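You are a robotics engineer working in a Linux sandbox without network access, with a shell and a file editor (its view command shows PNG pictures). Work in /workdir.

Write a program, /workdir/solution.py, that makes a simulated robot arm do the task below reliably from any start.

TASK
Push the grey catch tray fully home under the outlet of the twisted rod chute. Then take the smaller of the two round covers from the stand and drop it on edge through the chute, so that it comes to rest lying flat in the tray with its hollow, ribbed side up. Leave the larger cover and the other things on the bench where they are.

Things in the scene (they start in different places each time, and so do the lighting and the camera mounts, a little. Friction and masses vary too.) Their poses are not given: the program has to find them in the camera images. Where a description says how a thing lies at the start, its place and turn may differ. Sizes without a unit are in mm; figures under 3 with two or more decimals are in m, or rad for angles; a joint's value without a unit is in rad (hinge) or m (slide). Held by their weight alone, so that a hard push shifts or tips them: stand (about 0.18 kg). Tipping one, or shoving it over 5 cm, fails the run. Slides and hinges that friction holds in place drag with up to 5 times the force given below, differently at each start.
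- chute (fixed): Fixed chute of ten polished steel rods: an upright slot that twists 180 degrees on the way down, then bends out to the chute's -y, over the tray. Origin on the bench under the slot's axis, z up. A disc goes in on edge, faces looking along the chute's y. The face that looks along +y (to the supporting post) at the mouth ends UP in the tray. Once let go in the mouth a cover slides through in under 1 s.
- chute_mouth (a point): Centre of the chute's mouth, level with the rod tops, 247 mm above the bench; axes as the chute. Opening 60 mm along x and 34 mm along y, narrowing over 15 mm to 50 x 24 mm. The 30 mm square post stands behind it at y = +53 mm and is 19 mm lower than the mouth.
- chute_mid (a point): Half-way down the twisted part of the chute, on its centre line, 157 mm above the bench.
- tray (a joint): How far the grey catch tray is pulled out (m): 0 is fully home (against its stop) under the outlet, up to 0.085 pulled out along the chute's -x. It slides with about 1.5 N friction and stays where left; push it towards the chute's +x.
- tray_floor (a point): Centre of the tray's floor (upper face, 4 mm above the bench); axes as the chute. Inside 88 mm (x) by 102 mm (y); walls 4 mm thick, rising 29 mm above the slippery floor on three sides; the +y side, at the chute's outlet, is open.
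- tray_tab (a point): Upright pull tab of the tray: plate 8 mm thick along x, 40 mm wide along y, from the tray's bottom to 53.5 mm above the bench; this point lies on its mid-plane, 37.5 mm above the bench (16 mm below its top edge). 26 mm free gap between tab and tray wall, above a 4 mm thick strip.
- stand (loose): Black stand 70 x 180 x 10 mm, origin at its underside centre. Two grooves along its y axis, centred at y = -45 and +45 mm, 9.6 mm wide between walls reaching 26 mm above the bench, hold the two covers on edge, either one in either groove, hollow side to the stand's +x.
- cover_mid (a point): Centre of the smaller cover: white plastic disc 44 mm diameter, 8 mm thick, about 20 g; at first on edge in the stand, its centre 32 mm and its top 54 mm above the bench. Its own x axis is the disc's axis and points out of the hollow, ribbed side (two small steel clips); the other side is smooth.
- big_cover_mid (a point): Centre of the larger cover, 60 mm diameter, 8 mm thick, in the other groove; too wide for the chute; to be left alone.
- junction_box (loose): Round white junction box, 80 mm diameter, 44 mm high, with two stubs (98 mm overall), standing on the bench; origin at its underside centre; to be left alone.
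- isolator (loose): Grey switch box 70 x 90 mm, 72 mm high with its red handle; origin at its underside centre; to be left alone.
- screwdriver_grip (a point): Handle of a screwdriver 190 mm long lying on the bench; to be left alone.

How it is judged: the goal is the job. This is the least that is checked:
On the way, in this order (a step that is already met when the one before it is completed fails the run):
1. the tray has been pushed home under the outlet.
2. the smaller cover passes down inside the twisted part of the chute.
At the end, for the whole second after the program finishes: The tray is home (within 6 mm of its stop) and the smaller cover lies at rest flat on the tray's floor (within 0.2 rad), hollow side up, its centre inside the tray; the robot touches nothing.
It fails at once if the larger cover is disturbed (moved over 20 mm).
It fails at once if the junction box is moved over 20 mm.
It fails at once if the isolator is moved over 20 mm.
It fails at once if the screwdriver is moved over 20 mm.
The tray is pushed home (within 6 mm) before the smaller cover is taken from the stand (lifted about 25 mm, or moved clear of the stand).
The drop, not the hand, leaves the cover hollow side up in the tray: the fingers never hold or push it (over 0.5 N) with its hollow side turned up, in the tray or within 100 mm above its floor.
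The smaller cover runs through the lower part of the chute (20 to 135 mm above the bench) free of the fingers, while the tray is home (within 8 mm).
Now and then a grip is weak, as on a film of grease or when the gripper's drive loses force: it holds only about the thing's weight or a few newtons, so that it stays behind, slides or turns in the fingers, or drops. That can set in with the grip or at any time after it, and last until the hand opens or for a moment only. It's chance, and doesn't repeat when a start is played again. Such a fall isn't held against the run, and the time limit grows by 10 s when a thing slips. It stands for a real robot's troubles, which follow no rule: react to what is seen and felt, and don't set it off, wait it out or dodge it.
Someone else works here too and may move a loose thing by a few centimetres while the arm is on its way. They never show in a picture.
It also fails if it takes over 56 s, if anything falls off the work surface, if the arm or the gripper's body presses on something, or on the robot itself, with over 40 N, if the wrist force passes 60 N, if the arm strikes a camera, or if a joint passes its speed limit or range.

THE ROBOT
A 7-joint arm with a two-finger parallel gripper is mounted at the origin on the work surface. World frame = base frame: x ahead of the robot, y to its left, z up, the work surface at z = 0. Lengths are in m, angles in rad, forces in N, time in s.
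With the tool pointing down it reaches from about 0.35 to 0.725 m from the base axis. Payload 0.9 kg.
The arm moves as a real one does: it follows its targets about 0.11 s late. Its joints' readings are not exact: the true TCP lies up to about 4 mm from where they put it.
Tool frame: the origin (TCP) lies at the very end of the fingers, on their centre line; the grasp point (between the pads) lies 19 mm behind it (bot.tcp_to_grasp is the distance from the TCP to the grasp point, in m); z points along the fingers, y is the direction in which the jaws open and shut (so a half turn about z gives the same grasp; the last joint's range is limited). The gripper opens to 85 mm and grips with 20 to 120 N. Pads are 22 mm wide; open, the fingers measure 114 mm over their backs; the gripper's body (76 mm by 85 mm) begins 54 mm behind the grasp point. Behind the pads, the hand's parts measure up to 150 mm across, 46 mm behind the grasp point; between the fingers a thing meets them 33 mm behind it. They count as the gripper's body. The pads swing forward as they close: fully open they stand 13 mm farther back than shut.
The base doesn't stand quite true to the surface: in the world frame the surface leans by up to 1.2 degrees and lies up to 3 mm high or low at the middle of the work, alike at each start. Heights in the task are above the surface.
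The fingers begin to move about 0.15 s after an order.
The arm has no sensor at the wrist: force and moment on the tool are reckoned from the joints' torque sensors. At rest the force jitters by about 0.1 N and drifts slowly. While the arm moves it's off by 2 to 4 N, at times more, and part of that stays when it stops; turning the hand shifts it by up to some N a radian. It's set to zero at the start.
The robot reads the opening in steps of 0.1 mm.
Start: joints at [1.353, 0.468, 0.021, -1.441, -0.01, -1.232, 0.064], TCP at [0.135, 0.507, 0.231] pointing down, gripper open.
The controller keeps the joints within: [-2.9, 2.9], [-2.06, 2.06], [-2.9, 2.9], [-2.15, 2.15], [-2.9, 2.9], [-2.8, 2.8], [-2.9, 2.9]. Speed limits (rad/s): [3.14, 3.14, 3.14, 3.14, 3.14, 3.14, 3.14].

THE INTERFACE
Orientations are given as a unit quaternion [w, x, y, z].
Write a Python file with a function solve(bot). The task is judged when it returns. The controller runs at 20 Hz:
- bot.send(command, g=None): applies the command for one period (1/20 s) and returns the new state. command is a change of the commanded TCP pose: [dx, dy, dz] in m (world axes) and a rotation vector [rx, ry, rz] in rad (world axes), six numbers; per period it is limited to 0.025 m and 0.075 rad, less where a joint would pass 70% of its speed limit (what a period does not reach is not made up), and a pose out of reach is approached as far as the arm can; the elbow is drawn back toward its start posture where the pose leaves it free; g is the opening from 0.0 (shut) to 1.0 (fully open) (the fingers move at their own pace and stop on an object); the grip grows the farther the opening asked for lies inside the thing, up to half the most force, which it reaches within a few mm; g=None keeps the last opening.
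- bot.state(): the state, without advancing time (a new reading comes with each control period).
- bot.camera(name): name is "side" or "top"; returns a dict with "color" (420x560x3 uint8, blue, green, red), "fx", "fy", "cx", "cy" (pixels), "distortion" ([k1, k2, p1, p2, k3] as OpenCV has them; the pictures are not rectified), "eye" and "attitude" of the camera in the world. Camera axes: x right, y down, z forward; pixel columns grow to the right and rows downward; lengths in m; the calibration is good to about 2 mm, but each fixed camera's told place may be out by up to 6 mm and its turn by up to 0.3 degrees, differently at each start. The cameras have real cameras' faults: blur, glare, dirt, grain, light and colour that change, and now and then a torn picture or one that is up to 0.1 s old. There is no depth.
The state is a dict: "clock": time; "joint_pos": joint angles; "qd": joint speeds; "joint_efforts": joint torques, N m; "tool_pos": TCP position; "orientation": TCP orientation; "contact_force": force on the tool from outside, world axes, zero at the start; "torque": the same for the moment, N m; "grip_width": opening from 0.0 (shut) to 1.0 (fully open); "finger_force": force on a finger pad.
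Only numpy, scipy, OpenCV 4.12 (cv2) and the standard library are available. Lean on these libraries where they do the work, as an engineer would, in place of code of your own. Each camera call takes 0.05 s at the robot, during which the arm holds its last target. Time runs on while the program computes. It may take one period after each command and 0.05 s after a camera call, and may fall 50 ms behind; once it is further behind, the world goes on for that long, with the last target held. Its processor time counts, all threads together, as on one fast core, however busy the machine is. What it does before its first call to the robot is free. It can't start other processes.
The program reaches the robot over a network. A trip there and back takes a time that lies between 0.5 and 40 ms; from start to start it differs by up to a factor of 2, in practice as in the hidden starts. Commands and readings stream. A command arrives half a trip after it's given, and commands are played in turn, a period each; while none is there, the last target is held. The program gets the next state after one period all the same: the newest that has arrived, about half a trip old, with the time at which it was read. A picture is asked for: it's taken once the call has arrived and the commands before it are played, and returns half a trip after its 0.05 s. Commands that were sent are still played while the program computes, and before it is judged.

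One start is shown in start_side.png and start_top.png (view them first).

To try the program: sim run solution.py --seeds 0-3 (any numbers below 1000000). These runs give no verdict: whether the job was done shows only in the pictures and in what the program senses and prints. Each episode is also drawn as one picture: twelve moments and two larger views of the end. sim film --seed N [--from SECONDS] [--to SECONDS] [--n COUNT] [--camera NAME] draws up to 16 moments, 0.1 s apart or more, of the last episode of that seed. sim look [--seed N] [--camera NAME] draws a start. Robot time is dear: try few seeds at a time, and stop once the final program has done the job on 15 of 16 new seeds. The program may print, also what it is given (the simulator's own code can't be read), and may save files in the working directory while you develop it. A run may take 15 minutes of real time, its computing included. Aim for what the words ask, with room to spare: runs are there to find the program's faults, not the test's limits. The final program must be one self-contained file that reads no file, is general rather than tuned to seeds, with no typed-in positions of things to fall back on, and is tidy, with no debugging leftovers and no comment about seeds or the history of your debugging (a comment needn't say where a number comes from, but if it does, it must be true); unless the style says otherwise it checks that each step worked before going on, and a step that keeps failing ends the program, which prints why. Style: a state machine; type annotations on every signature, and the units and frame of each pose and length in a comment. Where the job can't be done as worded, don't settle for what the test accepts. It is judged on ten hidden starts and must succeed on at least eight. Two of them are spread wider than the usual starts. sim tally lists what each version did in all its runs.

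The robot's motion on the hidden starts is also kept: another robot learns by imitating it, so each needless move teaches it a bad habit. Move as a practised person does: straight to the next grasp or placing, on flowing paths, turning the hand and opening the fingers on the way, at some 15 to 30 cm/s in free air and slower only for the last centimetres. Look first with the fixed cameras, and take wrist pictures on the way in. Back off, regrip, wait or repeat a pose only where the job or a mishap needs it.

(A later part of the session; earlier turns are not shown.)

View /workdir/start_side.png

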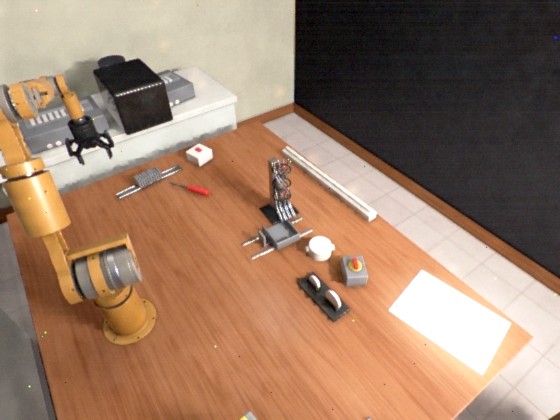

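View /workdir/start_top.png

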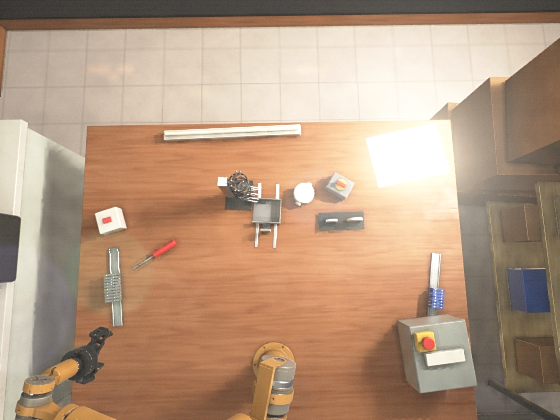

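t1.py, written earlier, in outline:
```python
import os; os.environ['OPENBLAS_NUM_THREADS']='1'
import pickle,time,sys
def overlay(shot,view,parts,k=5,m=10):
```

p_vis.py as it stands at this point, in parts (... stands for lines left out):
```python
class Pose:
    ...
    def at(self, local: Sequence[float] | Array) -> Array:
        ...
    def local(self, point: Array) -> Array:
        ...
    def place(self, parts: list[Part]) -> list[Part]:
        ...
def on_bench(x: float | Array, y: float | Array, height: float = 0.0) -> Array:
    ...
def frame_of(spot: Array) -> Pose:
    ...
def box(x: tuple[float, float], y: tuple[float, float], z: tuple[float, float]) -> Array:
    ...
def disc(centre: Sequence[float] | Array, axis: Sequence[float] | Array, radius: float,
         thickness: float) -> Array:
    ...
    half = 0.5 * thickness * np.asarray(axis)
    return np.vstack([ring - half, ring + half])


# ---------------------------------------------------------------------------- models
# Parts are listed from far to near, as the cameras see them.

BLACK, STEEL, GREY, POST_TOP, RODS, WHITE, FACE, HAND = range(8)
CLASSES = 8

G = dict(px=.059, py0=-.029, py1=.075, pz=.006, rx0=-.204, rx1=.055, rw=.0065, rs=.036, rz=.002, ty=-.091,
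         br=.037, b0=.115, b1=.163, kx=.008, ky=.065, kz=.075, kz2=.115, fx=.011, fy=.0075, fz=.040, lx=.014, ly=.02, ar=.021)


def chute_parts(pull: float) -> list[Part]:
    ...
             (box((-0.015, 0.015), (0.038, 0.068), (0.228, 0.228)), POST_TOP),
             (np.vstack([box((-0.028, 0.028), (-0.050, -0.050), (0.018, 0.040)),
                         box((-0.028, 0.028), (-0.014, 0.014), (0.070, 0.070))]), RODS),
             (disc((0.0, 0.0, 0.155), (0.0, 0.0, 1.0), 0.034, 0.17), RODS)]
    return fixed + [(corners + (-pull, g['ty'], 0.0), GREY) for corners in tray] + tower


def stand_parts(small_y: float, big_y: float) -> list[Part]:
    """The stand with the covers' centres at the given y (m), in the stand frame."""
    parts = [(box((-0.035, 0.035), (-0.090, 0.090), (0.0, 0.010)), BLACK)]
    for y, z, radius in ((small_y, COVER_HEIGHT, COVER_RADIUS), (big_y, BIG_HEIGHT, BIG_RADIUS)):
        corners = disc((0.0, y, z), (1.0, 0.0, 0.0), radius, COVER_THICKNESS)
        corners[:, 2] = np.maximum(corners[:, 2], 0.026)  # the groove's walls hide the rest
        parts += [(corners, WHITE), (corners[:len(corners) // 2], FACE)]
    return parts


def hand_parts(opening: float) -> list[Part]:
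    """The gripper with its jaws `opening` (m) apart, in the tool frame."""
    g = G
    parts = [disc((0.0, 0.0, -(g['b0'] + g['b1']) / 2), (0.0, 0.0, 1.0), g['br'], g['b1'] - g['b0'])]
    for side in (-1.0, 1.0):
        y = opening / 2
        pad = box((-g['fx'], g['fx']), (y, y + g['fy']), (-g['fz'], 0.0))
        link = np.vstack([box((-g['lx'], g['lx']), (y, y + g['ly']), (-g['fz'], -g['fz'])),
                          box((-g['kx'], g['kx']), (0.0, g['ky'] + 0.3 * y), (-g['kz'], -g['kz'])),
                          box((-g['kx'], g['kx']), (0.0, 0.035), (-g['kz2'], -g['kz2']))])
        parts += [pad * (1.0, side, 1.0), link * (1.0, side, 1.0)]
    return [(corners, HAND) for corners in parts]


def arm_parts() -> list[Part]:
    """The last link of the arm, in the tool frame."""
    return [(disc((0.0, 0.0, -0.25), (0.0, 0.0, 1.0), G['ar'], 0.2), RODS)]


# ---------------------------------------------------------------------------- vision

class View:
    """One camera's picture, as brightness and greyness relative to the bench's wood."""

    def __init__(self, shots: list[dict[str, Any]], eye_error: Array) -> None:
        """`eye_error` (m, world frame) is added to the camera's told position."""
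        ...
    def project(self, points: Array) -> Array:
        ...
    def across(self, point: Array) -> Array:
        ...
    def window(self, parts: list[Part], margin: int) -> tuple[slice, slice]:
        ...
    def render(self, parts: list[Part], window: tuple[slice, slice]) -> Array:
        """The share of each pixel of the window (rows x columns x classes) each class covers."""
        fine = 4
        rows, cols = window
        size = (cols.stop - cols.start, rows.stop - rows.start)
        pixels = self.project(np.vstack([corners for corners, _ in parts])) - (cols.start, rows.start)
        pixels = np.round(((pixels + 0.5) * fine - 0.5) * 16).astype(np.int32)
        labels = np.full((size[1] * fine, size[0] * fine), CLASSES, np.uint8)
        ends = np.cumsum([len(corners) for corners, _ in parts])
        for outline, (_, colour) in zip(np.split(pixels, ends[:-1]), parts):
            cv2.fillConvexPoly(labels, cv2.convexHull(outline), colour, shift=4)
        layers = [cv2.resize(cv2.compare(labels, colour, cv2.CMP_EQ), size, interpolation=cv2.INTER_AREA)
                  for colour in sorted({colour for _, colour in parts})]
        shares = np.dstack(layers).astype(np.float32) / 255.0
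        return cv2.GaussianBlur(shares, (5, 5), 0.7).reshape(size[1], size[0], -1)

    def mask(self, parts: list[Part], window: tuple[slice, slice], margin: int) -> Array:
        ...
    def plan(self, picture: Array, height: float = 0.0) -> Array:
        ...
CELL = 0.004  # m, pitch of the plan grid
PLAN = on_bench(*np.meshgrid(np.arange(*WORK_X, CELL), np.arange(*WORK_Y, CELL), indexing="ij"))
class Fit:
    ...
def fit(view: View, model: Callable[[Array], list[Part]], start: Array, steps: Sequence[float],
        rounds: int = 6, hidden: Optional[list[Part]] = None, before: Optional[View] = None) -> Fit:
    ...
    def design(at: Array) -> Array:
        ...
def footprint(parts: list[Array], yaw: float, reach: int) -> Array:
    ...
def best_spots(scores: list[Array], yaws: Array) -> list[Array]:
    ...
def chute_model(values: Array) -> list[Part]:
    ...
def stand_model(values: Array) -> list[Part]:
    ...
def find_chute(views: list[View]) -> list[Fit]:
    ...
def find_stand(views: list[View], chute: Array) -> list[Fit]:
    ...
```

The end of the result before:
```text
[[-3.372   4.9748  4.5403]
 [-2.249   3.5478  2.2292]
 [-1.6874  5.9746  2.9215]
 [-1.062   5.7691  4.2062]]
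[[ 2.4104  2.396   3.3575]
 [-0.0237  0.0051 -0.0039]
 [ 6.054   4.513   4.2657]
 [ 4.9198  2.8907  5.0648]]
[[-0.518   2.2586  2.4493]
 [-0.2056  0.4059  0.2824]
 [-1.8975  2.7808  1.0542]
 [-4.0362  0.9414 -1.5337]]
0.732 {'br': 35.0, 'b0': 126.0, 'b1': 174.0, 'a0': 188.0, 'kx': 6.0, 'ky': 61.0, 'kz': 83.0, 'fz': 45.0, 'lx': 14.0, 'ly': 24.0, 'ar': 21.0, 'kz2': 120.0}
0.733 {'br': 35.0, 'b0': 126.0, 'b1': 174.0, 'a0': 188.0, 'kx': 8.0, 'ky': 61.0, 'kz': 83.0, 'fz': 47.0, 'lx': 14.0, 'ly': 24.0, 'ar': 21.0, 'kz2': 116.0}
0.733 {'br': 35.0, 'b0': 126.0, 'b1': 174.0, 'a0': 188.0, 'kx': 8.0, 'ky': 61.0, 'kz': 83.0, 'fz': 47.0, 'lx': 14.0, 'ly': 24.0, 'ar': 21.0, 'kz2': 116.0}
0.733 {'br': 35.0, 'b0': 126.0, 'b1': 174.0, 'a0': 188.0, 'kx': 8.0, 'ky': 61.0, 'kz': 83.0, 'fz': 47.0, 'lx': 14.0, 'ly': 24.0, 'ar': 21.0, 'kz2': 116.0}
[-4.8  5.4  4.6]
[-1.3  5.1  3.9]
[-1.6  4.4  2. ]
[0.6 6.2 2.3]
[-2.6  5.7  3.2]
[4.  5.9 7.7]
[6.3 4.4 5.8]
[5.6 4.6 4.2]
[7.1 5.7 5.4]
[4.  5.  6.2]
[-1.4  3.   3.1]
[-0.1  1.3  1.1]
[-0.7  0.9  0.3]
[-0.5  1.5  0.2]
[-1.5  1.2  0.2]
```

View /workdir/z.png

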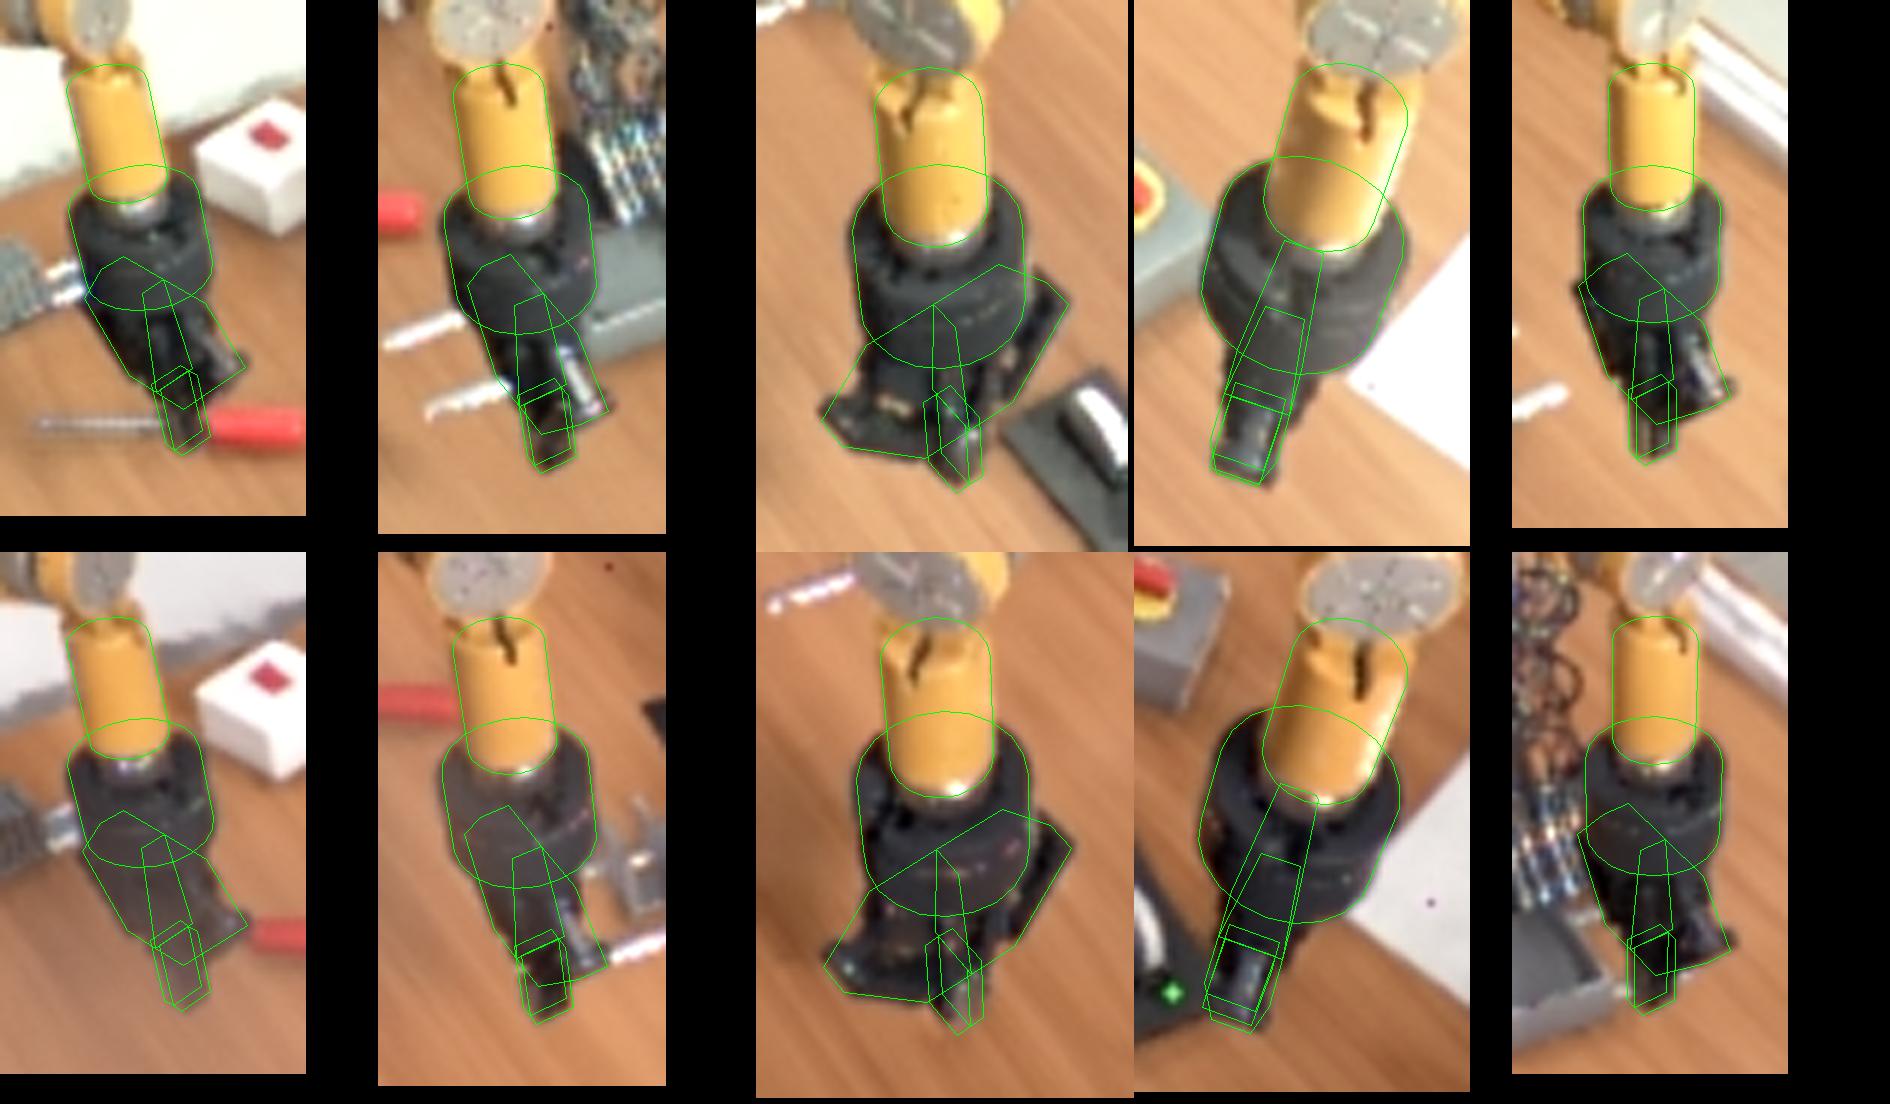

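```bash
cd /workdir; python3 - <<'E'
s=open('p_vis.py').read()
a=s.index('BLACK, STEEL');b=s.index('def stand_parts')
s=s[:a]+'''BLACK, STEEL, GREY, POST_TOP, RODS, WHITE, FACE, HAND, WRIST = range(9)
NOTHING = 255


def chute_parts(pull: float) -> list[Part]:
    """The chute with its tray pulled out by `pull` (m), in the chute frame."""
    base = [(box((-0.059, 0.059), (-0.029, 0.075), (0.0, 0.006)), BLACK)]
    base += [(box((-0.204, 0.055), (y - 0.0065, y + 0.0065), (0.0, 0.002)), STEEL)
             for y in (TRAY_Y - 0.036, TRAY_Y + 0.036)]
    tray = [box((-0.048, 0.048), (-0.055, 0.051), (0.001, 0.033)),
            box((-0.074, -0.048), (-0.015, 0.015), (0.001, 0.005)),
            box((TAB_FACE_X, -0.074), (-0.020, 0.020), (0.001, 0.0535))]
    tower = [(box((-0.015, 0.015), (0.038, 0.068), (0.006, 0.228)), GREY),
             (box((-0.015, 0.015), (0.038, 0.068), (0.228, 0.228)), POST_TOP),
             (np.vstack([box((-0.028, 0.028), (-0.050, -0.050), (0.018, 0.040)),
                         box((-0.028, 0.028), (-0.014, 0.014), (0.070, 0.070))]), RODS),
             (disc((0.0, 0.0, 0.155), (0.0, 0.0, 1.0), 0.034, 0.17), RODS)]
    return base + [(corners + (-pull, TRAY_Y, 0.0), GREY) for corners in tray] + tower


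'''+s[b:]
a=s.index('def hand_parts');b=s.index('# ---------------------------------------------------------------------------- vision')
s=s[:a]+'''def hand_parts(opening: float, near: float = 1.0, held: Sequence[Part] = ()) -> list[Part]:
    """The hand with its jaws `opening` (m) apart and what it holds, in the tool frame.

    `near` is the sign of tool y on the camera's side.
    """
    y = opening / 2
    pad = box((-PAD_HALF_WIDTH, PAD_HALF_WIDTH), (y, y + 0.0075), (-0.047, 0.0))
    link = np.vstack([box((-0.014, 0.014), (y, y + 0.024), (-0.047, -0.047)),
                      box((-0.008, 0.008), (0.0, 0.061 + 0.3 * y), (-0.083, -0.083)),
                      box((-0.008, 0.008), (0.0, 0.035), (-0.116, -0.116))])
    far_finger, near_finger = ([(corners * (1.0, side, 1.0), HAND) for corners in (pad, link)]
                               for side in (-near, near))
    return [*far_finger, *held, *near_finger,
            (disc((0.0, 0.0, -0.150), (0.0, 0.0, 1.0), 0.035, 0.048), HAND),
            (disc((0.0, 0.0, -0.218), (0.0, 0.0, 1.0), 0.021, 0.060), WRIST)]


'''+s[b:]
s=s.replace("CLASSES, np.uint8","NOTHING, np.uint8")
open('p_vis.py','w').write(s)
E
cat > p_arm.py <<'E'


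# ---------------------------------------------------------------------------- motion

PERIOD = 0.05  # s
FAST, GENTLE, CREEP = 0.28, 0.08, 0.014  # m/s: in free air, close to things, feeling for a stop
ACCELERATION = 0.8  # m/s^2
TURN_RATE = 1.3  # rad/s


def pointing_down(yaw: float) -> Rotation:
    """Tool orientation square to the bench, with tool x at a yaw (rad) from world x."""
    return BENCH_TILT * Rotation.from_euler("xz", [np.pi, yaw])


def within_reach(pose: Pose, axis: Array) -> Pose:
    """The TCP pose, leaned about a world axis as little as keeps the wrist well within reach."""
    shoulder, wrist, reach = np.array([0.0, 0.0, 0.255]), (0.0, 0.0, -0.302), 0.745  # m: world, tool frame
    leans = sorted(np.arange(-0.6, 0.61, 0.02), key=abs)
    poses = [Pose(pose.p, Rotation.from_rotvec(lean * axis) * pose.r) for lean in leans]
    return min(poses, key=lambda option: max(np.linalg.norm(option.at(wrist) - shoulder), reach))


def trajectory(start: Pose, legs: Sequence[tuple[Array, float]], end: Rotation,
               turning: tuple[int, int]) -> list[Pose]:
    """TCP poses, one a period, along legs (end point in m, speed in m/s) with rounded corners.

    The hand turns to `end` between the two corners numbered in `turning`; the start is corner 0.
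    """
    corners = np.array([start.p] + [point for point, _ in legs])
    lengths = np.maximum(np.linalg.norm(np.diff(corners, axis=0), axis=1), 1e-5)
    marks = np.append(0.0, np.cumsum(lengths))
    s = np.linspace(0.0, marks[-1], max(int(marks[-1] / 0.0005), 40))
    points = np.column_stack([np.interp(s, marks, axis) for axis in corners.T])
    heading = np.diff(corners, axis=0) / lengths[:, None]
    for i in range(1, len(legs)):
        radius = min(0.5 * lengths[i - 1], 0.5 * lengths[i], 0.08)
        inside = np.maximum(radius - np.abs(s - marks[i]), 0.0)
        points += (inside ** 2 / (4 * radius))[:, None] * (heading[i] - heading[i - 1])

    turn = (end * start.r.inv()).as_rotvec()
    share = np.clip((s - marks[turning[0]]) / (marks[turning[1]] - marks[turning[0]]), 0.0, 1.0)
    share = 0.5 * share + 0.5 * share ** 2 * (3 - 2 * share)
    ds = s[1]
    speed = np.array([v for _, v in legs])[np.clip(np.searchsorted(marks, s) - 1, 0, len(legs) - 1)]
    bend = np.linalg.norm(np.gradient(np.gradient(points, ds, axis=0), ds, axis=0), axis=1)
    speed = np.minimum.reduce([speed, np.sqrt(1.5 * ACCELERATION / (bend + 1e-9)),
                               TURN_RATE / (np.linalg.norm(turn) * np.gradient(share, ds) + 1e-9)])
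    speed[[0, -1]] = 0.0
    ramp = 2 * ACCELERATION * s
    squared = np.minimum(np.minimum.accumulate(speed ** 2 - ramp) + ramp,
                         np.minimum.accumulate((speed ** 2 + ramp)[::-1])[::-1] - ramp)
    speed = np.sqrt(np.maximum(squared, 0.0))
    times = np.append(0.0, np.cumsum(2 * ds / (speed[1:] + speed[:-1])))
    ticks = np.linspace(0.0, times[-1], int(np.ceil(times[-1] / PERIOD)) + 1)[1:]
    positions = np.column_stack([np.interp(ticks, times, axis) for axis in points.T])
    turns = Rotation.from_rotvec(np.interp(ticks, times, share)[:, None] * turn) * start.r
    return [Pose(p, r) for p, r in zip(positions, turns)]


class Arm:
    """The robot, driven by absolute TCP poses."""

    def __init__(self, bot: Any) -> None:
        self.bot = bot
        self.state = bot.state()
        self.target = self.pose

    @property
    def pose(self) -> Pose:
        """The TCP pose as last read."""
        return Pose(np.array(self.state["tool_pos"]), Rotation.from_quat(np.roll(self.state["orientation"], -1)))

    @property
    def force(self) -> Array:
        """Force on the tool (N, world axes), with the offset that the joint sensors give it."""
        return np.array(self.state["contact_force"])

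    @property
    def opening(self) -> float:
        """Distance between the pads (m)."""
        return self.state["grip_width"] * MAX_OPENING

    def step(self, pose: Pose, opening: Optional[float] = None) -> None:
        """Command a TCP pose, and a jaw opening (m) if given, for one period."""
        change = np.append(pose.p - self.target.p, (pose.r * self.target.r.inv()).as_rotvec())
        self.state = self.bot.send(change, None if opening is None else opening / MAX_OPENING)
        self.target = pose

    def hold(self, seconds: float, opening: Optional[float] = None,
             until: Callable[[], bool] = lambda: False) -> bool:
        """Stay in place; True if `until` came true before the time was up."""
        for _ in range(round(seconds / PERIOD)):
            self.step(self.target, opening)
            if until():
                return True
        return False

    def move(self, legs: Sequence[tuple[Array, float]], end: Optional[Rotation] = None,
             turning: Optional[tuple[int, int]] = None, opening: Optional[float] = None,
             until: Callable[[], bool] = lambda: False) -> bool:
        """Follow a `trajectory`; True if `until` came true and cut it short."""
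        end = self.target.r if end is None else end
        for pose in trajectory(self.target, legs, end, turning or (0, len(legs))):
            self.step(pose, opening)
            if until():
                return True
        return False

    def settle(self) -> None:
        """Let the arm catch up; where it could not follow, go on from where it is."""
        if not self.hold(0.6, until=lambda: np.linalg.norm(self.pose.p - self.target.p) < 0.0015):
            self.target = self.pose

    def pressing(self, direction: Array, limit: float) -> Callable[[], bool]:
        """A test of whether the force against a world direction has risen by `limit` (N) of late."""
        recent = [-self.force @ direction]

        def test() -> bool:
            recent.append(-self.force @ direction)
            return recent[-1] - min(recent[-12:]) > limit

        return test
E
cat > p_job.py <<'E'


class Job:
    def __init__(self, bot):
        self.bot=bot; self.arm=Arm(bot); self.err=np.zeros(3)
    def look(self,name,n=1):
        return View([self.bot.camera(name) for _ in range(n)], self.err if name=='side' else np.zeros(3))
    def hand_fit(self,view,opening,cover=None):
        T=self.arm.pose; A=view.across(T.p); near=np.sign(T.local(view.eye)[1])
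        def model(v):
            held=[] if cover is None else [(disc((v[2],0,v[3]),(0,1.,0),COVER_RADIUS,COVER_THICKNESS),WHITE)]
            return Pose(T.p+v[:2]@A,T.r).place(hand_parts(opening,near,held))
        f=fit(view,model,np.zeros(2) if cover is None else np.r_[0,0,cover],[.0015]*(2 if cover is None else 4),8,before=self.side0)
        return f,f.values[:2]@A
    def slide(self,p):
        ray=p-self.side0.eye; return p+self.err-ray*(self.err@UP)/(ray@UP)
    def run(self):
        arm=self.arm; P=lambda *a:print(round(arm.state['clock'],2),*a)
        V=[self.look('top',3),self.look('side',3)]; self.side0=V[1]
        C=find_chute(V); ch=.5*(C[0].values+C[1].values); ch[2]=C[0].values[2]; S=find_stand(V,ch)
        F=frame_of(ch); X=F.r.apply([1,0,0]); P('chute',C[0].values,C[1].values)
        home=TAB_FACE_X-PAD_HALF_WIDTH; x0=home-ch[3]
        at=lambda x,z=.032:F.at((x,TRAY_Y,z))
        arm.move([(at(x0-.045,.075),FAST),(at(x0-.025),.15),(at(home-.012),GENTLE)],pointing_down(ch[2]),(0,1),0.)
        hit=arm.move([(at(home+.015),CREEP)],until=arm.pressing(X,10))
        stop=arm.pose.p; P('hit',hit,F.local(stop)[0]-home)
        arm.step(Pose(stop-.003*X,arm.target.r)); arm.hold(.1)
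        v=self.look('side'); arm.state=self.bot.state()
        f,d=self.hand_fit(v,0.); self.err-=d; P('hand',f.quality,d*1000)
        o=self.slide(frame_of(C[1].values).p); P('touch - side x', ((stop-o)@X-home)*1000,'touch-top',((stop-frame_of(C[0].values).p)@X-home)*1000,'side-top',(o-frame_of(C[0].values).p)*1000)
        sv=S[1].values.copy(); sv[:2]=self.slide(frame_of(sv).p)[:2]; sv[2]=S[0].values[2]
        g=frame_of(sv).at((0,sv[3],.033))
        arm.move([(arm.target.p-.012*X+.085*UP,FAST),(g+.09*UP,FAST),(g+.05*UP,.15)],pointing_down(sv[2]-np.pi/2),(1,2),.04)
        v=self.look('side'); arm.state=self.bot.state()
        f=fit(v,stand_model,sv,(.0015,.0015,.025,0,0),5,hidden=arm.pose.place(hand_parts(.045))); P('stand',f.quality,(f.values-sv)*1000,f.light); sv=f.values
        g=frame_of(sv).at((0,sv[3],.033))
        arm.move([(g+.028*UP,.12),(g,GENTLE)],pointing_down(sv[2]-np.pi/2))
        arm.hold(1.5,0.,until=lambda:arm.state['finger_force']>15); arm.hold(.1); P('grip',arm.opening,arm.state['finger_force'])
        m=self.slide(frame_of(C[1].values).at(MOUTH))
        R=within_reach(Pose(m+.04*UP,pointing_down(ch[2])),F.r.apply([0,1,0])).r
        back=(g-m); back-=UP*(back@UP); back/=np.linalg.norm(back)
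        arm.move([(g+.08*UP,.2),(m+.06*UP+.1*back,FAST),(m+.04*UP,.2)],R,(1,3)); arm.settle()
        v=self.look('side'); arm.state=self.bot.state(); P('open',arm.opening)
        f,d=self.hand_fit(v,.008,(0,.001)); self.err-=d; P('hand',f.quality,d*1000,f.values[2:]*1000,f.light)
        m=self.slide(frame_of(C[1].values).at(MOUTH))
        c=arm.target.r.apply([f.values[2],0,0])
        arm.move([(m+.007*UP-c,GENTLE)]); arm.settle(); P('force',arm.force)
        self.look('side')
        arm.hold(.4,.03)
        arm.move([(arm.target.p+.05*UP-.08*X,.2)]); arm.hold(.5)
        self.look('side',3);self.look('top',3);P('end')


def solve(bot):
    Job(bot).run()
E
cat > wrap.py <<'E'


# ---- development wrapper
import pickle
np.set_printoptions(suppress=True,precision=4,linewidth=200)
_solve=solve
class Spy:
    def __init__(s,b): s.b=b;s.log=[];s.pics=[];s.tcp_to_grasp=b.tcp_to_grasp;s.phase=0;s.n=0
    def state(s): return s.b.state()
    def send(s,c,g=None):
        if DROP is not None:
            st=s.b.state()
            if s.phase==0 and .06<st['grip_width']<.13 and st['finger_force']>10 and st['tool_pos'][2]<.05 and st['tool_pos'][1]<-.05 and abs(st['orientation'][1]**2-.5)<.45:
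                s.phase=1; s.zd=DROP[0]+(DROP[1]-DROP[0])*(s.key%97)/97
            if s.phase==1 and st['tool_pos'][2]>s.zd: s.phase=2;print('INJECT drop at',st['tool_pos'])
            if s.phase==2:
                s.n+=1; g=.13 if s.n<4 else 0.
                if s.n==4: s.phase=3
        r=s.b.send(c,g); s.log.append((np.array(c),g,r)); return r
    def camera(s,n):
        c=s.b.camera(n)
        if not s.pics: s.key=abs(int(c['eye'][0]*1e6))
        s.pics.append((n,c,s.b.state())); return c
def solve(bot):
    s=Spy(bot)
    try: _solve(s)
    finally:
        for n in('top','side'): s.camera(n)
        pickle.dump((s.log,s.pics),open(f'data/run_{s.key}.pkl','wb')); print('KEY',s.key)
E
cat > mk.sh <<'E'
cat p_head.py p_vis.py p_arm.py p_job.py > solution.py
(cat solution.py; echo "DROP=${1:-None}"; cat wrap.py) > dev.py
E
sh mk.sh; sim run dev.py --seeds 0-3
```

```text
seed 0: ran (17.55 s, 0.77 s of it while the program computed)
  peaks (forces smoothed over 0.04 s; joint_speed as a share of its limit): {'wrist_N': 27.0, 'joint_speed': 0.23}
  printed:
    0.0 chute [ 0.654   0.0897 -0.1974  0.0669] [ 0.6441  0.0853 -0.1967  0.0659]
    6.29 hit True -0.0007768572576562077
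    6.53 hand 0.5813968338029479 [0.4393 0.7459 0.8232]
    6.53 touch - side x 4.246395135817648 touch-top -5.181839116744455 side-top [-10.769   -5.7774  -0.1677]
    9.01 stand 0.7552871713645779 [ 0.3785  0.049  -4.5348  0.      0.    ] {0: 0.41862376003377844, 5: 2.0378588525966426, 6: 0.843791301159509}
    10.26 grip 0.006592974238875879 62.65716075897217
    13.19 open 0.006592974238875879
    13.19 hand 0.7633264865826135 [-1.0913  1.7929  1.2503] [1.1829 4.2421] {5: 1.9768189751663647, 7: 0.3376277041373104, 8: 1.210947665205729}
    13.84 force [ 6.1607 -8.922  -1.1318]
    15.57 end
    KEY 347978
seed 1: ran (17.54 s, 0.84 s of it while the program computed)
  peaks (forces smoothed over 0.04 s; joint_speed as a share of its limit): {'wrist_N': 20.54, 'joint_speed': 0.28}
  printed:
    0.0 chute [0.6275 0.2131 0.2703 0.0453] [0.6332 0.1963 0.2545 0.0467]
    6.12 hit True 0.0007542159414551247
    6.36 hand 0.7229267535308768 [ 1.0754 -1.5523 -0.7737]
    6.36 touch - side x 0.25848699392665153 touch-top 1.246918796897964 side-top [  5.0416 -14.4963   0.0441]
    8.89 stand 0.8451361273259326 [-0.048   0.0385  0.1724  0.      0.    ] {0: 0.43342397067407945, 5: 1.932966172917215, 6: 2.002978516867479}
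    10.14 grip 0.006592974238875879 62.3143208026886
    13.18 open 0.006592974238875879
    13.18 hand 0.7653550521563324 [-0.6974  0.6948  0.3533] [-3.95   -2.0001] {5: 1.8524580198136742, 7: 0.24340687497464666, 8: 0.8783564940723106}
    13.82 force [-4.0205  1.4973 -1.3167]
    15.56 end
    KEY 330118
seed 2: ran (18.13 s, 0.73 s of it while the program computed)
  peaks (forces smoothed over 0.04 s; joint_speed as a share of its limit): {'wrist_N': 23.64, 'joint_speed': 0.23}
  printed:
    0.0 chute [ 0.6427  0.2234 -0.1508  0.0582] [ 0.6415  0.2289 -0.147   0.0581]
    5.28 hit True -0.006581345232526403
    5.5 hand 0.7417493378106641 [5.3952 4.0198 6.1867]
    5.5 touch - side x 1.7233761082159904 touch-top -7.586808706803283 side-top [-10.0591  -4.2311  -0.1543]
    8.47 stand 0.8283339721769043 [ 0.6888  0.4099 -0.6849  0.      0.    ] {0: 0.4488761277196568, 5: 2.0906904190935522, 6: 0.9788346613231672}
    9.72 grip 0.006592974238875879 62.54903197288513
    13.35 open 0.006592974238875879
    13.35 hand 0.7882228860092965 [-1.3152  3.3611  3.3611] [4.8832 4.5599] {5: 1.9084047924040355, 7: 0.3959525953622742, 8: 1.7643050480694042}
    14.5 force [-1.0689  3.1586 -0.739 ]
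    16.23 end
    KEY 341456
seed 3: ran (17.47 s, 0.77 s of it while the program computed)
  peaks (forces smoothed over 0.04 s; joint_speed as a share of its limit): {'wrist_N': 19.45, 'joint_speed': 0.22}
  printed:
    0.0 chute [0.6635 0.1778 0.0955 0.0377] [0.6628 0.1756 0.0842 0.0375]
    5.71 hit True -0.0019512444662793393
    5.93 hand 0.658884695642413 [ 3.209  -0.404   1.4611]
    5.93 touch - side x 2.6688378613157067 touch-top -2.412140942626956 side-top [-4.8085 -3.0814 -0.0759]
    8.46 stand 0.7336276540228417 [ 0.1702  0.2218 -3.7522  0.      0.    ] {0: 0.4545746543010526, 5: 2.483402238595471, 6: 0.9734773770785401}
    9.71 grip 0.006592974238875879 62.605050802230835
    13.18 open 0.006592974238875879
    13.18 hand 0.7929539585069348 [-2.6419  1.5189 -0.3673] [2.0597 3.6187] {5: 2.0919932590011596, 7: 0.26127063797090244, 8: 0.9566084421635304}
    13.83 force [ 0.008  -1.945  -1.6169]
    15.56 end
    KEY 354469
seed 0 drawn, picture: /workdir/pics/film_15_0.png
seed 1 drawn, picture: /workdir/pics/film_15_1.png
seed 2 drawn, picture: /workdir/pics/film_15_2.png
seed 3 drawn, picture: /workdir/pics/film_15_3.png
4 run
```

```bash
cd /workdir; cat > v5.py <<'E'
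from t1 import *
L=[]
for k in sys.argv[1:]:
    log,pics=pickle.load(open(f'data/run_{k}.pkl','rb'))
    def crop(c,P,w=56,z=7,n=None):
        v=View([c],np.zeros(3)); uv=v.project(P); im=c['color'] if n is None else np.mean([q[1]['color'] for q in n],0).astype('u1')
        return cv2.resize(cv2.getRectSubPix(im,(w,w),tuple(map(float,uv))),None,fx=z,fy=z,interpolation=cv2.INTER_CUBIC)
    for n,c,s in pics[6:9]: L.append(crop(c,s['tool_pos']))
    T=pics[6][2]['tool_pos']+[.09,0,-.02]
    L.append(crop(pics[10][1],T,n=pics[10:13]));L.append(crop(pics[13][1],T,n=pics[13:16]))
sheet(L,5)
E
python3 v5.py 347978 330118 341456 354469
```

View /workdir/z.png

View /workdir/pics/film_15_3.png

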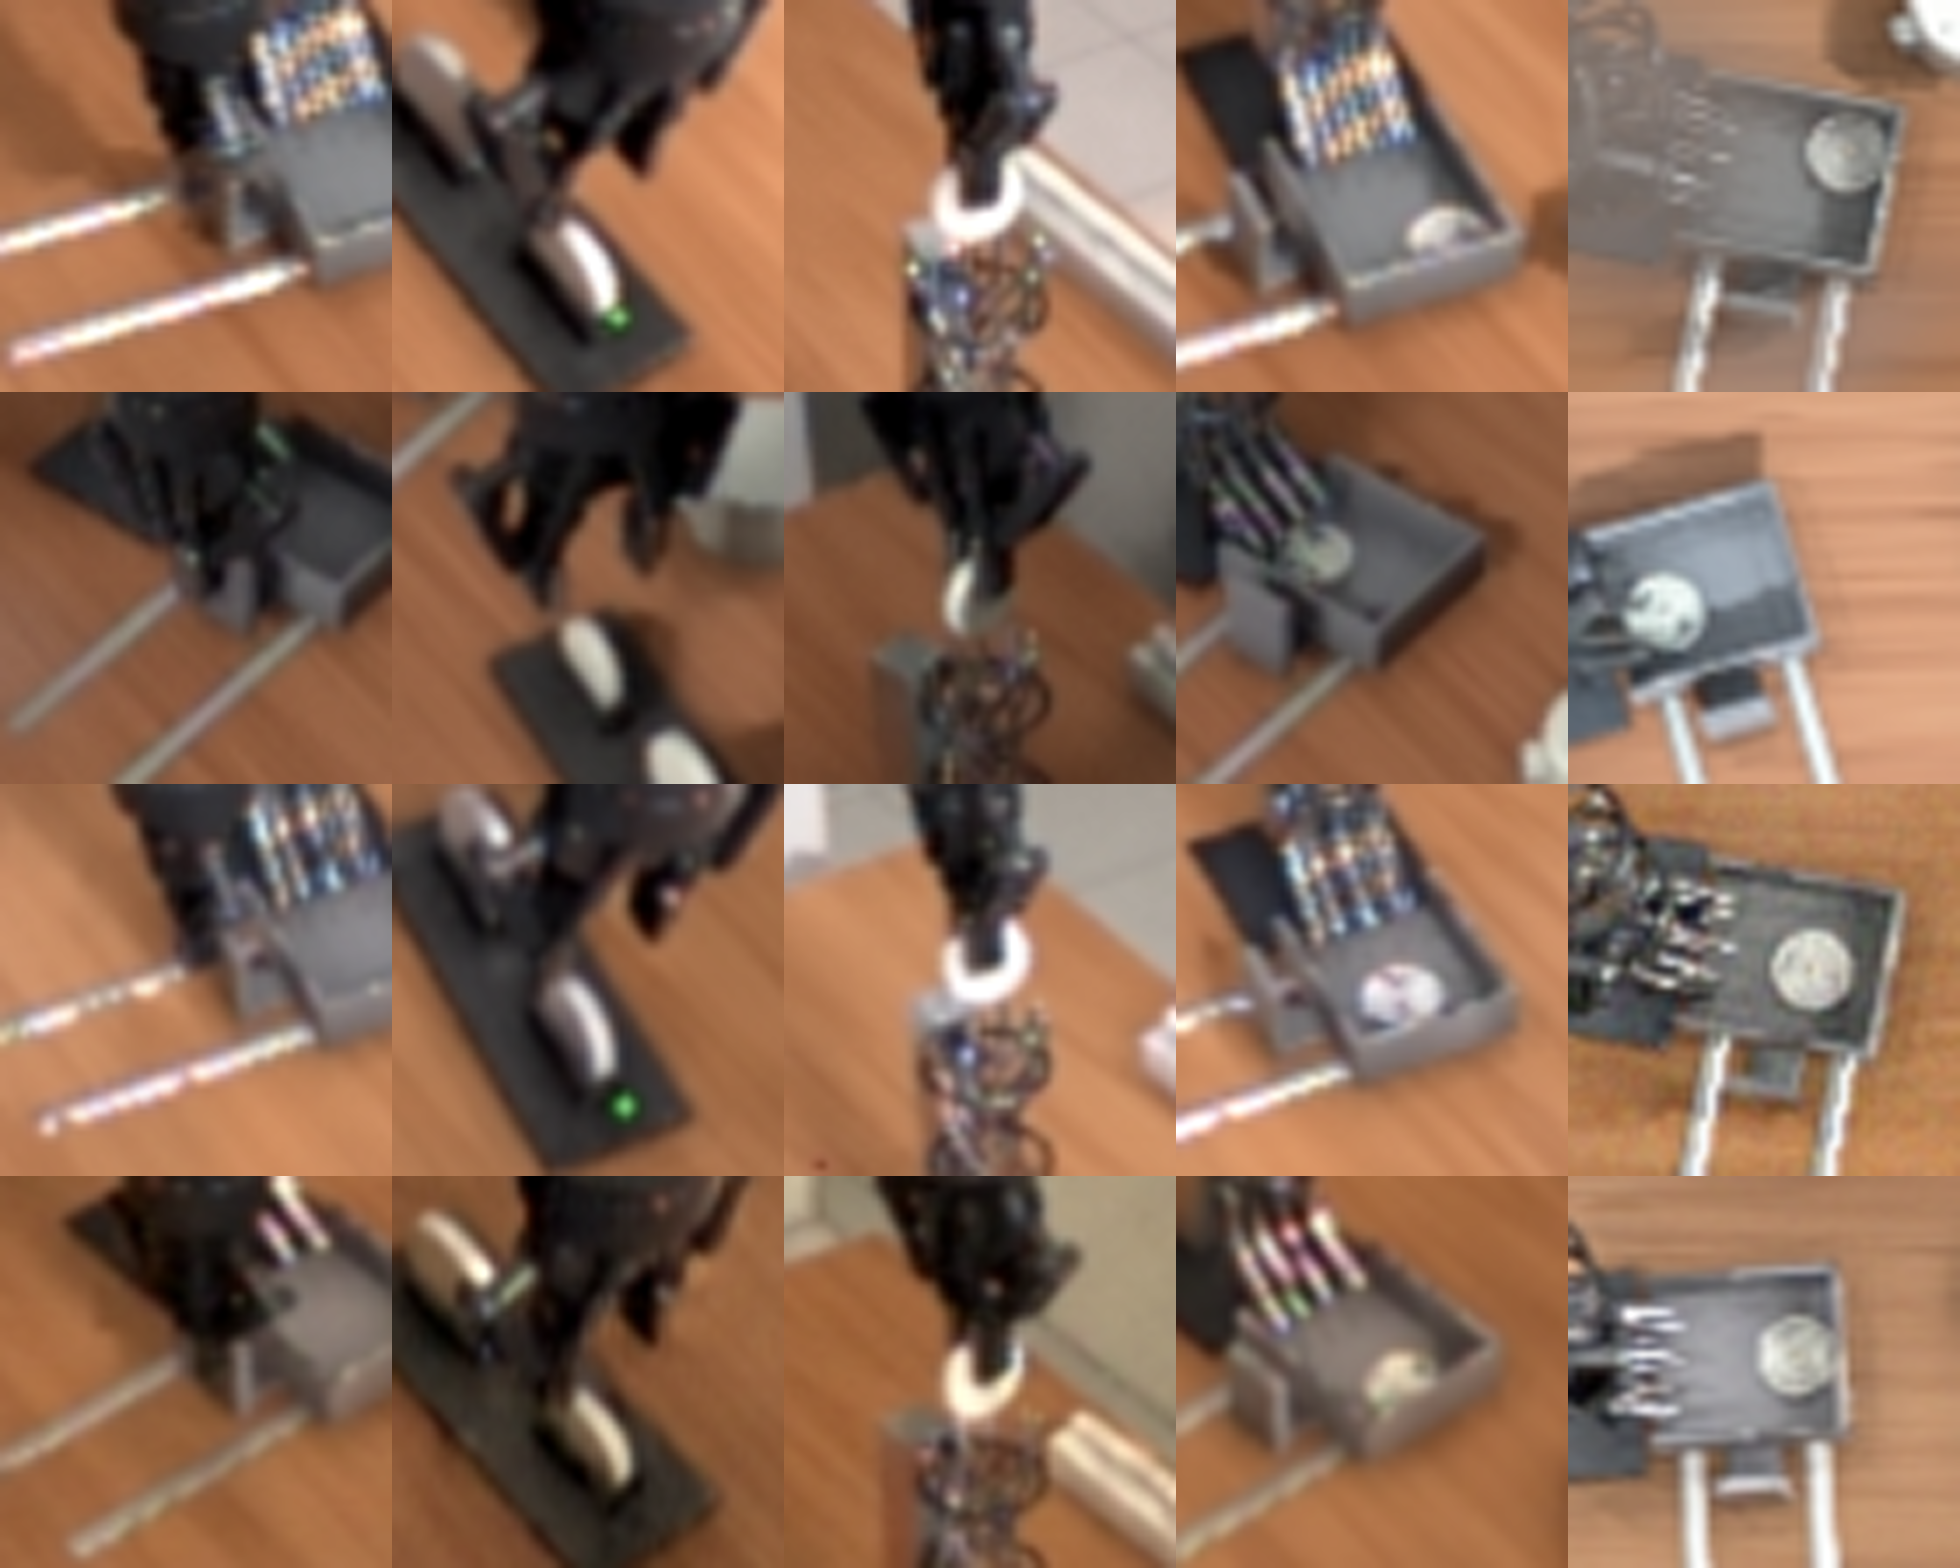

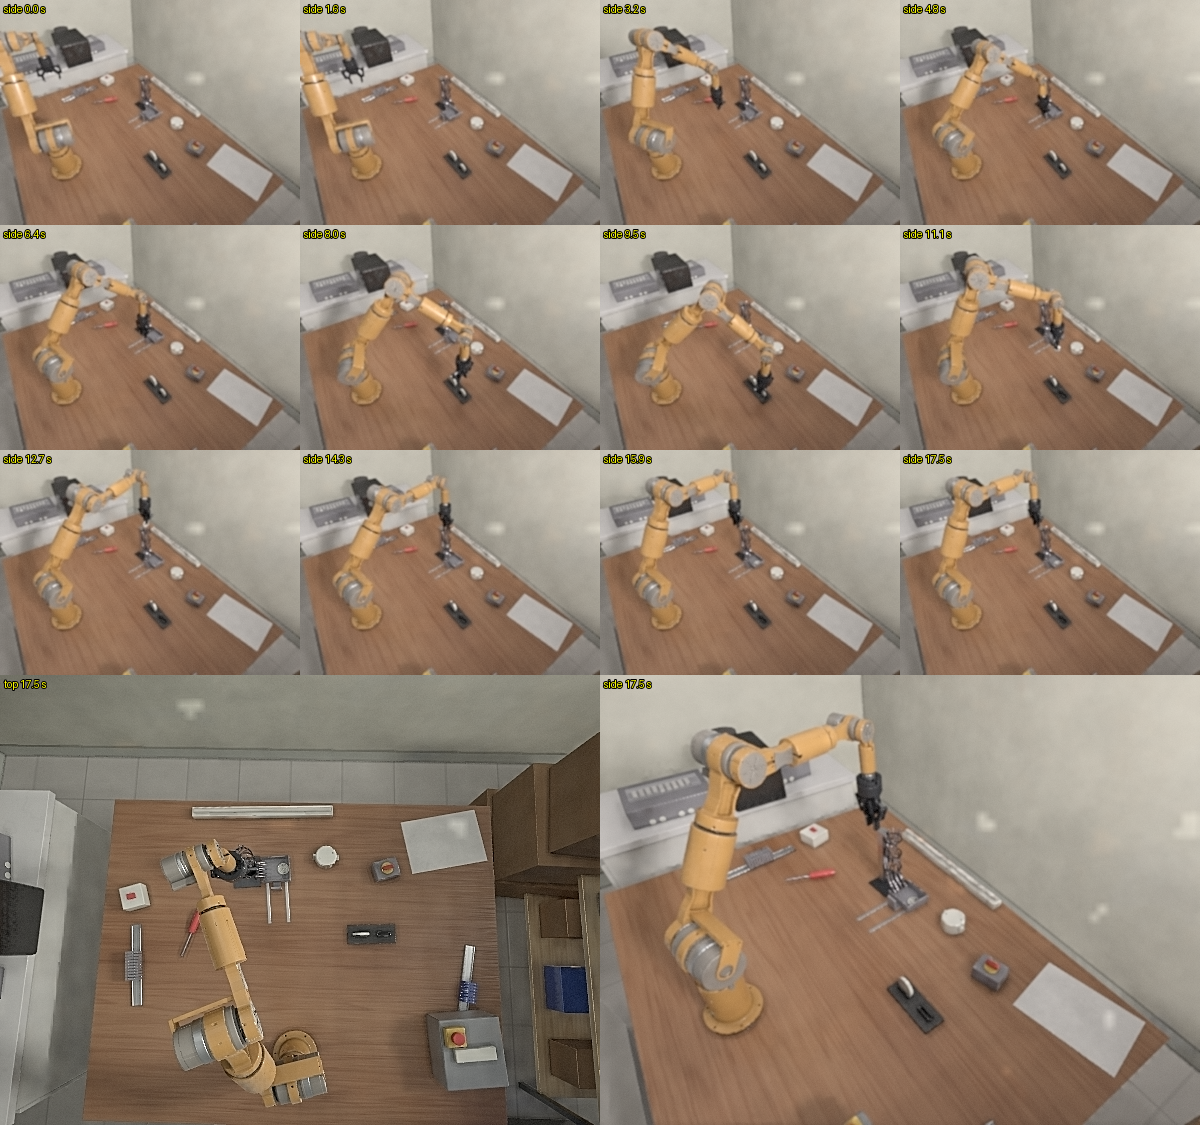

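```bash
cd /workdir; cp p_job.py p_job0.py; python3 - <<'E'
s=open('p_job.py').read()
s=s.replace("arm=self.arm; P=","arm=self.arm; H=arm.pose; P=")
s=s.replace("R,(1,3)); arm.settle()","""R,(1,3),until=lambda:arm.opening<.003)
        if arm.opening<.003:
            P('lost',arm.pose.p); arm.move([(np.array([.36,.1,.3]),FAST),(H.p,FAST)],H.r,opening=.085); arm.settle(); self.look('top',3);self.look('side',3); return
        arm.settle()""")
open('p_job.py','w').write(s)
E
sh mk.sh "(.055,.28)"; sim run dev.py --seeds 4-11 | grep -v drawn
```

```text
seed 4: ran (16.44 s, 0.72 s of it while the program computed)
  peaks (forces smoothed over 0.04 s; joint_speed as a share of its limit): {'wrist_N': 24.54, 'joint_speed': 0.24}
  printed:
    0.0 chute [ 0.6852  0.1533 -0.164   0.0571] [ 0.6833  0.1523 -0.1666  0.0556]
    6.4 hit True 0.004492631258082719
    6.63 hand 0.598468891446901 [-2.1471  3.6108  1.9973]
    6.63 touch - side x 3.549691677554201 touch-top 3.614766182356108 side-top [-0.9926 -6.3984 -0.0272]
    8.62 stand 0.6427411291546646 [ 0.1845 -0.0983 19.0435  0.      0.    ] {0: 0.3662280642335267, 5: 1.9959731982645785, 6: 1.3393833885391104}
    9.87 grip 0.006449648711943794 63.28721523284912
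    INJECT drop at [ 0.4927 -0.0611  0.189 ]
    11.47 lost [0.5543 0.0063 0.2535]
    KEY 331117
seed 5: ran (15.97 s, 0.75 s of it while the program computed)
  peaks (forces smoothed over 0.04 s; joint_speed as a share of its limit): {'wrist_N': 20.53, 'joint_speed': 0.23}
  printed:
    0.0 chute [ 0.5563  0.2444 -0.0603  0.0359] [ 0.556   0.2476 -0.0586  0.0355]
    5.36 hit True -0.0002261990667742908
    5.59 hand 0.8017766801542769 [0.5044 3.6805 3.6286]
    5.59 touch - side x 1.9317515152560834 touch-top -0.4875006026266865 side-top [-2.6627 -3.9658 -0.0465]
    8.22 stand 0.895036421343242 [0.301  0.605  3.6422 0.     0.    ] {0: 0.4717834588461011, 5: 1.4458272586668353, 6: 1.6083263519137367}
    9.47 grip 0.006592974238875879 62.31655240058899
    INJECT drop at [ 0.4874 -0.1247  0.1565]
    10.88 lost [ 0.5029 -0.0301  0.2104]
    KEY 340221
seed 6: ran (16.17 s, 0.78 s of it while the program computed)
  peaks (forces smoothed over 0.04 s; joint_speed as a share of its limit): {'wrist_N': 26.66, 'joint_speed': 0.21}
  printed:
    0.0 chute [ 0.5703  0.2334 -0.009   0.0745] [ 0.5774  0.2372 -0.0202  0.0717]
    5.86 hit True -0.0018383072888393664
    6.09 hand 0.5687798517178765 [4.2525 3.6072 5.1806]
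    6.09 touch - side x 1.4224814070861458 touch-top 1.7007221968596276 side-top [ 0.2343 -4.8837 -0.0064]
    8.53 stand 0.7093816684138177 [  0.3082   0.8647 -20.1575   0.       0.    ] {0: 0.2749810510521927, 5: 2.9156455781142574, 6: 0.6455693177333227}
    9.78 grip 0.006592974238875879 61.99331760406494
    INJECT drop at [ 0.4847 -0.2457  0.0698]
    10.62 lost [ 0.4938 -0.2054  0.1354]
    KEY 367344
seed 7: ran (16.08 s, 0.77 s of it while the program computed)
  peaks (forces smoothed over 0.04 s; joint_speed as a share of its limit): {'wrist_N': 23.83, 'joint_speed': 0.19}
  printed:
    0.0 chute [ 0.5735  0.2961 -0.0826  0.047 ] [ 0.5703  0.3008 -0.0844  0.0452]
    5.64 hit True 0.00292416748951016
    5.88 hand 0.7211667225608447 [-2.8     4.6315  3.3734]
    5.88 touch - side x 3.0534136488982315 touch-top 1.0981409442062107 side-top [-2.2525 -3.514  -0.0397]
    8.46 stand 0.8179112548093684 [0.1054 0.2125 1.0821 0.     0.    ] {0: 0.5699999032474089, 5: 1.979738683146603, 6: 0.7899911122081321}
    9.71 grip 0.006592974238875879 62.08365440368652
    INJECT drop at [ 0.4238 -0.2167  0.0671]
    10.56 lost [ 0.4339 -0.1786  0.1302]
    KEY 327186
seed 8: ran (16.29 s, 0.83 s of it while the program computed)
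  peaks (forces smoothed over 0.04 s; joint_speed as a share of its limit): {'wrist_N': 18.64, 'joint_speed': 0.2}
  printed:
    0.0 chute [0.5113 0.3247 0.1955 0.0704] [0.5056 0.3163 0.1973 0.0674]
    5.74 hit True 0.0008576961684459428
    5.97 hand 0.6944011499949327 [ 1.5771 -2.6482 -1.9938]
    5.97 touch - side x 4.255859620140523 touch-top -2.737849690060745 side-top [-6.4027 -3.6668 -0.1002]
    8.6 stand 0.8509476024015018 [-0.003   0.0532  2.975   0.      0.    ] {0: 0.5300823424361293, 5: 1.7688450029093712, 6: 0.7891365988795574}
    9.85 grip 0.006592974238875879 63.251731395721436
    INJECT drop at [ 0.4885 -0.1584  0.1397]
    11.15 lost [ 0.491  -0.0553  0.1851]
    KEY 362136
seed 9: ran (16.27 s, 0.78 s of it while the program computed)
  peaks (forces smoothed over 0.04 s; joint_speed as a share of its limit): {'wrist_N': 18.7, 'joint_speed': 0.3}
  printed:
    0.0 chute [ 0.6018  0.0902 -0.167   0.0393] [ 0.5872  0.0921 -0.1648  0.0383]
    5.82 hit True -0.0007451339951257407
    6.05 hand 0.8177360059073354 [-3.8051  5.02    2.2708]
    6.05 touch - side x 2.8498672914394616 touch-top -8.086429683836812 side-top [-11.9387  -5.0381  -0.1832]
    8.47 stand 0.8595062108630859 [0.3199 0.4395 7.08   0.     0.    ] {0: 0.6071554958229335, 5: 1.7891524488931927, 6: 0.6217017467571718}
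    9.72 grip 0.006592974238875879 63.23975443840027
    INJECT drop at [ 0.5304 -0.2062  0.1259]
    10.88 lost [ 0.5444 -0.1322  0.198 ]
    KEY 340403
seed 10: ran (18.17 s, 0.74 s of it while the program computed)
  peaks (forces smoothed over 0.04 s; joint_speed as a share of its limit): {'wrist_N': 20.32, 'joint_speed': 0.27}
  printed:
    0.0 chute [ 0.6202  0.1594 -0.1306  0.0548] [ 0.6173  0.1682 -0.1217  0.0552]
    5.99 hit True 0.0010717469094141396
    6.23 hand 0.7484656618595056 [-0.399   6.9164  5.5422]
    6.23 touch - side x 4.017713284241123 touch-top -0.9295234923332174 side-top [-5.3792 -2.9704 -0.0839]
    9.12 stand 0.9018703106321609 [ 0.7386  0.5085 -0.206   0.      0.    ] {0: 0.5587244450770977, 5: 2.044320499004739, 6: 0.7903598461623206}
    10.37 grip 0.006592974238875879 62.528929710388184
    INJECT drop at [ 0.5142 -0.0661  0.2566]
    12.92 lost [0.5556 0.0296 0.2968]
    KEY 366746
seed 11: ran (16.37 s, 0.71 s of it while the program computed)
  peaks (forces smoothed over 0.04 s; joint_speed as a share of its limit): {'wrist_N': 18.86, 'joint_speed': 0.19}
  printed:
    0.0 chute [ 0.5924  0.2562 -0.1768  0.0416] [ 0.6     0.2612 -0.1631  0.0409]
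    5.48 hit True 0.002138067503847832
    5.72 hand 0.7505757186713856 [2.8463 2.975  4.0222]
    5.72 touch - side x 2.4255415301139283 touch-top 5.459414789932699 side-top [ 2.7448 -1.8855  0.036 ]
    8.45 stand 0.861791636375484 [0.0857 0.1838 2.0792 0.     0.    ] {0: 0.5217331678472565, 5: 1.3292781680871342, 6: 1.1525100125103322}
    9.7 grip 0.006592974238875879 62.01874136924744
    INJECT drop at [ 0.492  -0.2776  0.1035]
    10.75 lost [ 0.5112 -0.191   0.155 ]
    KEY 336900
8 run
```

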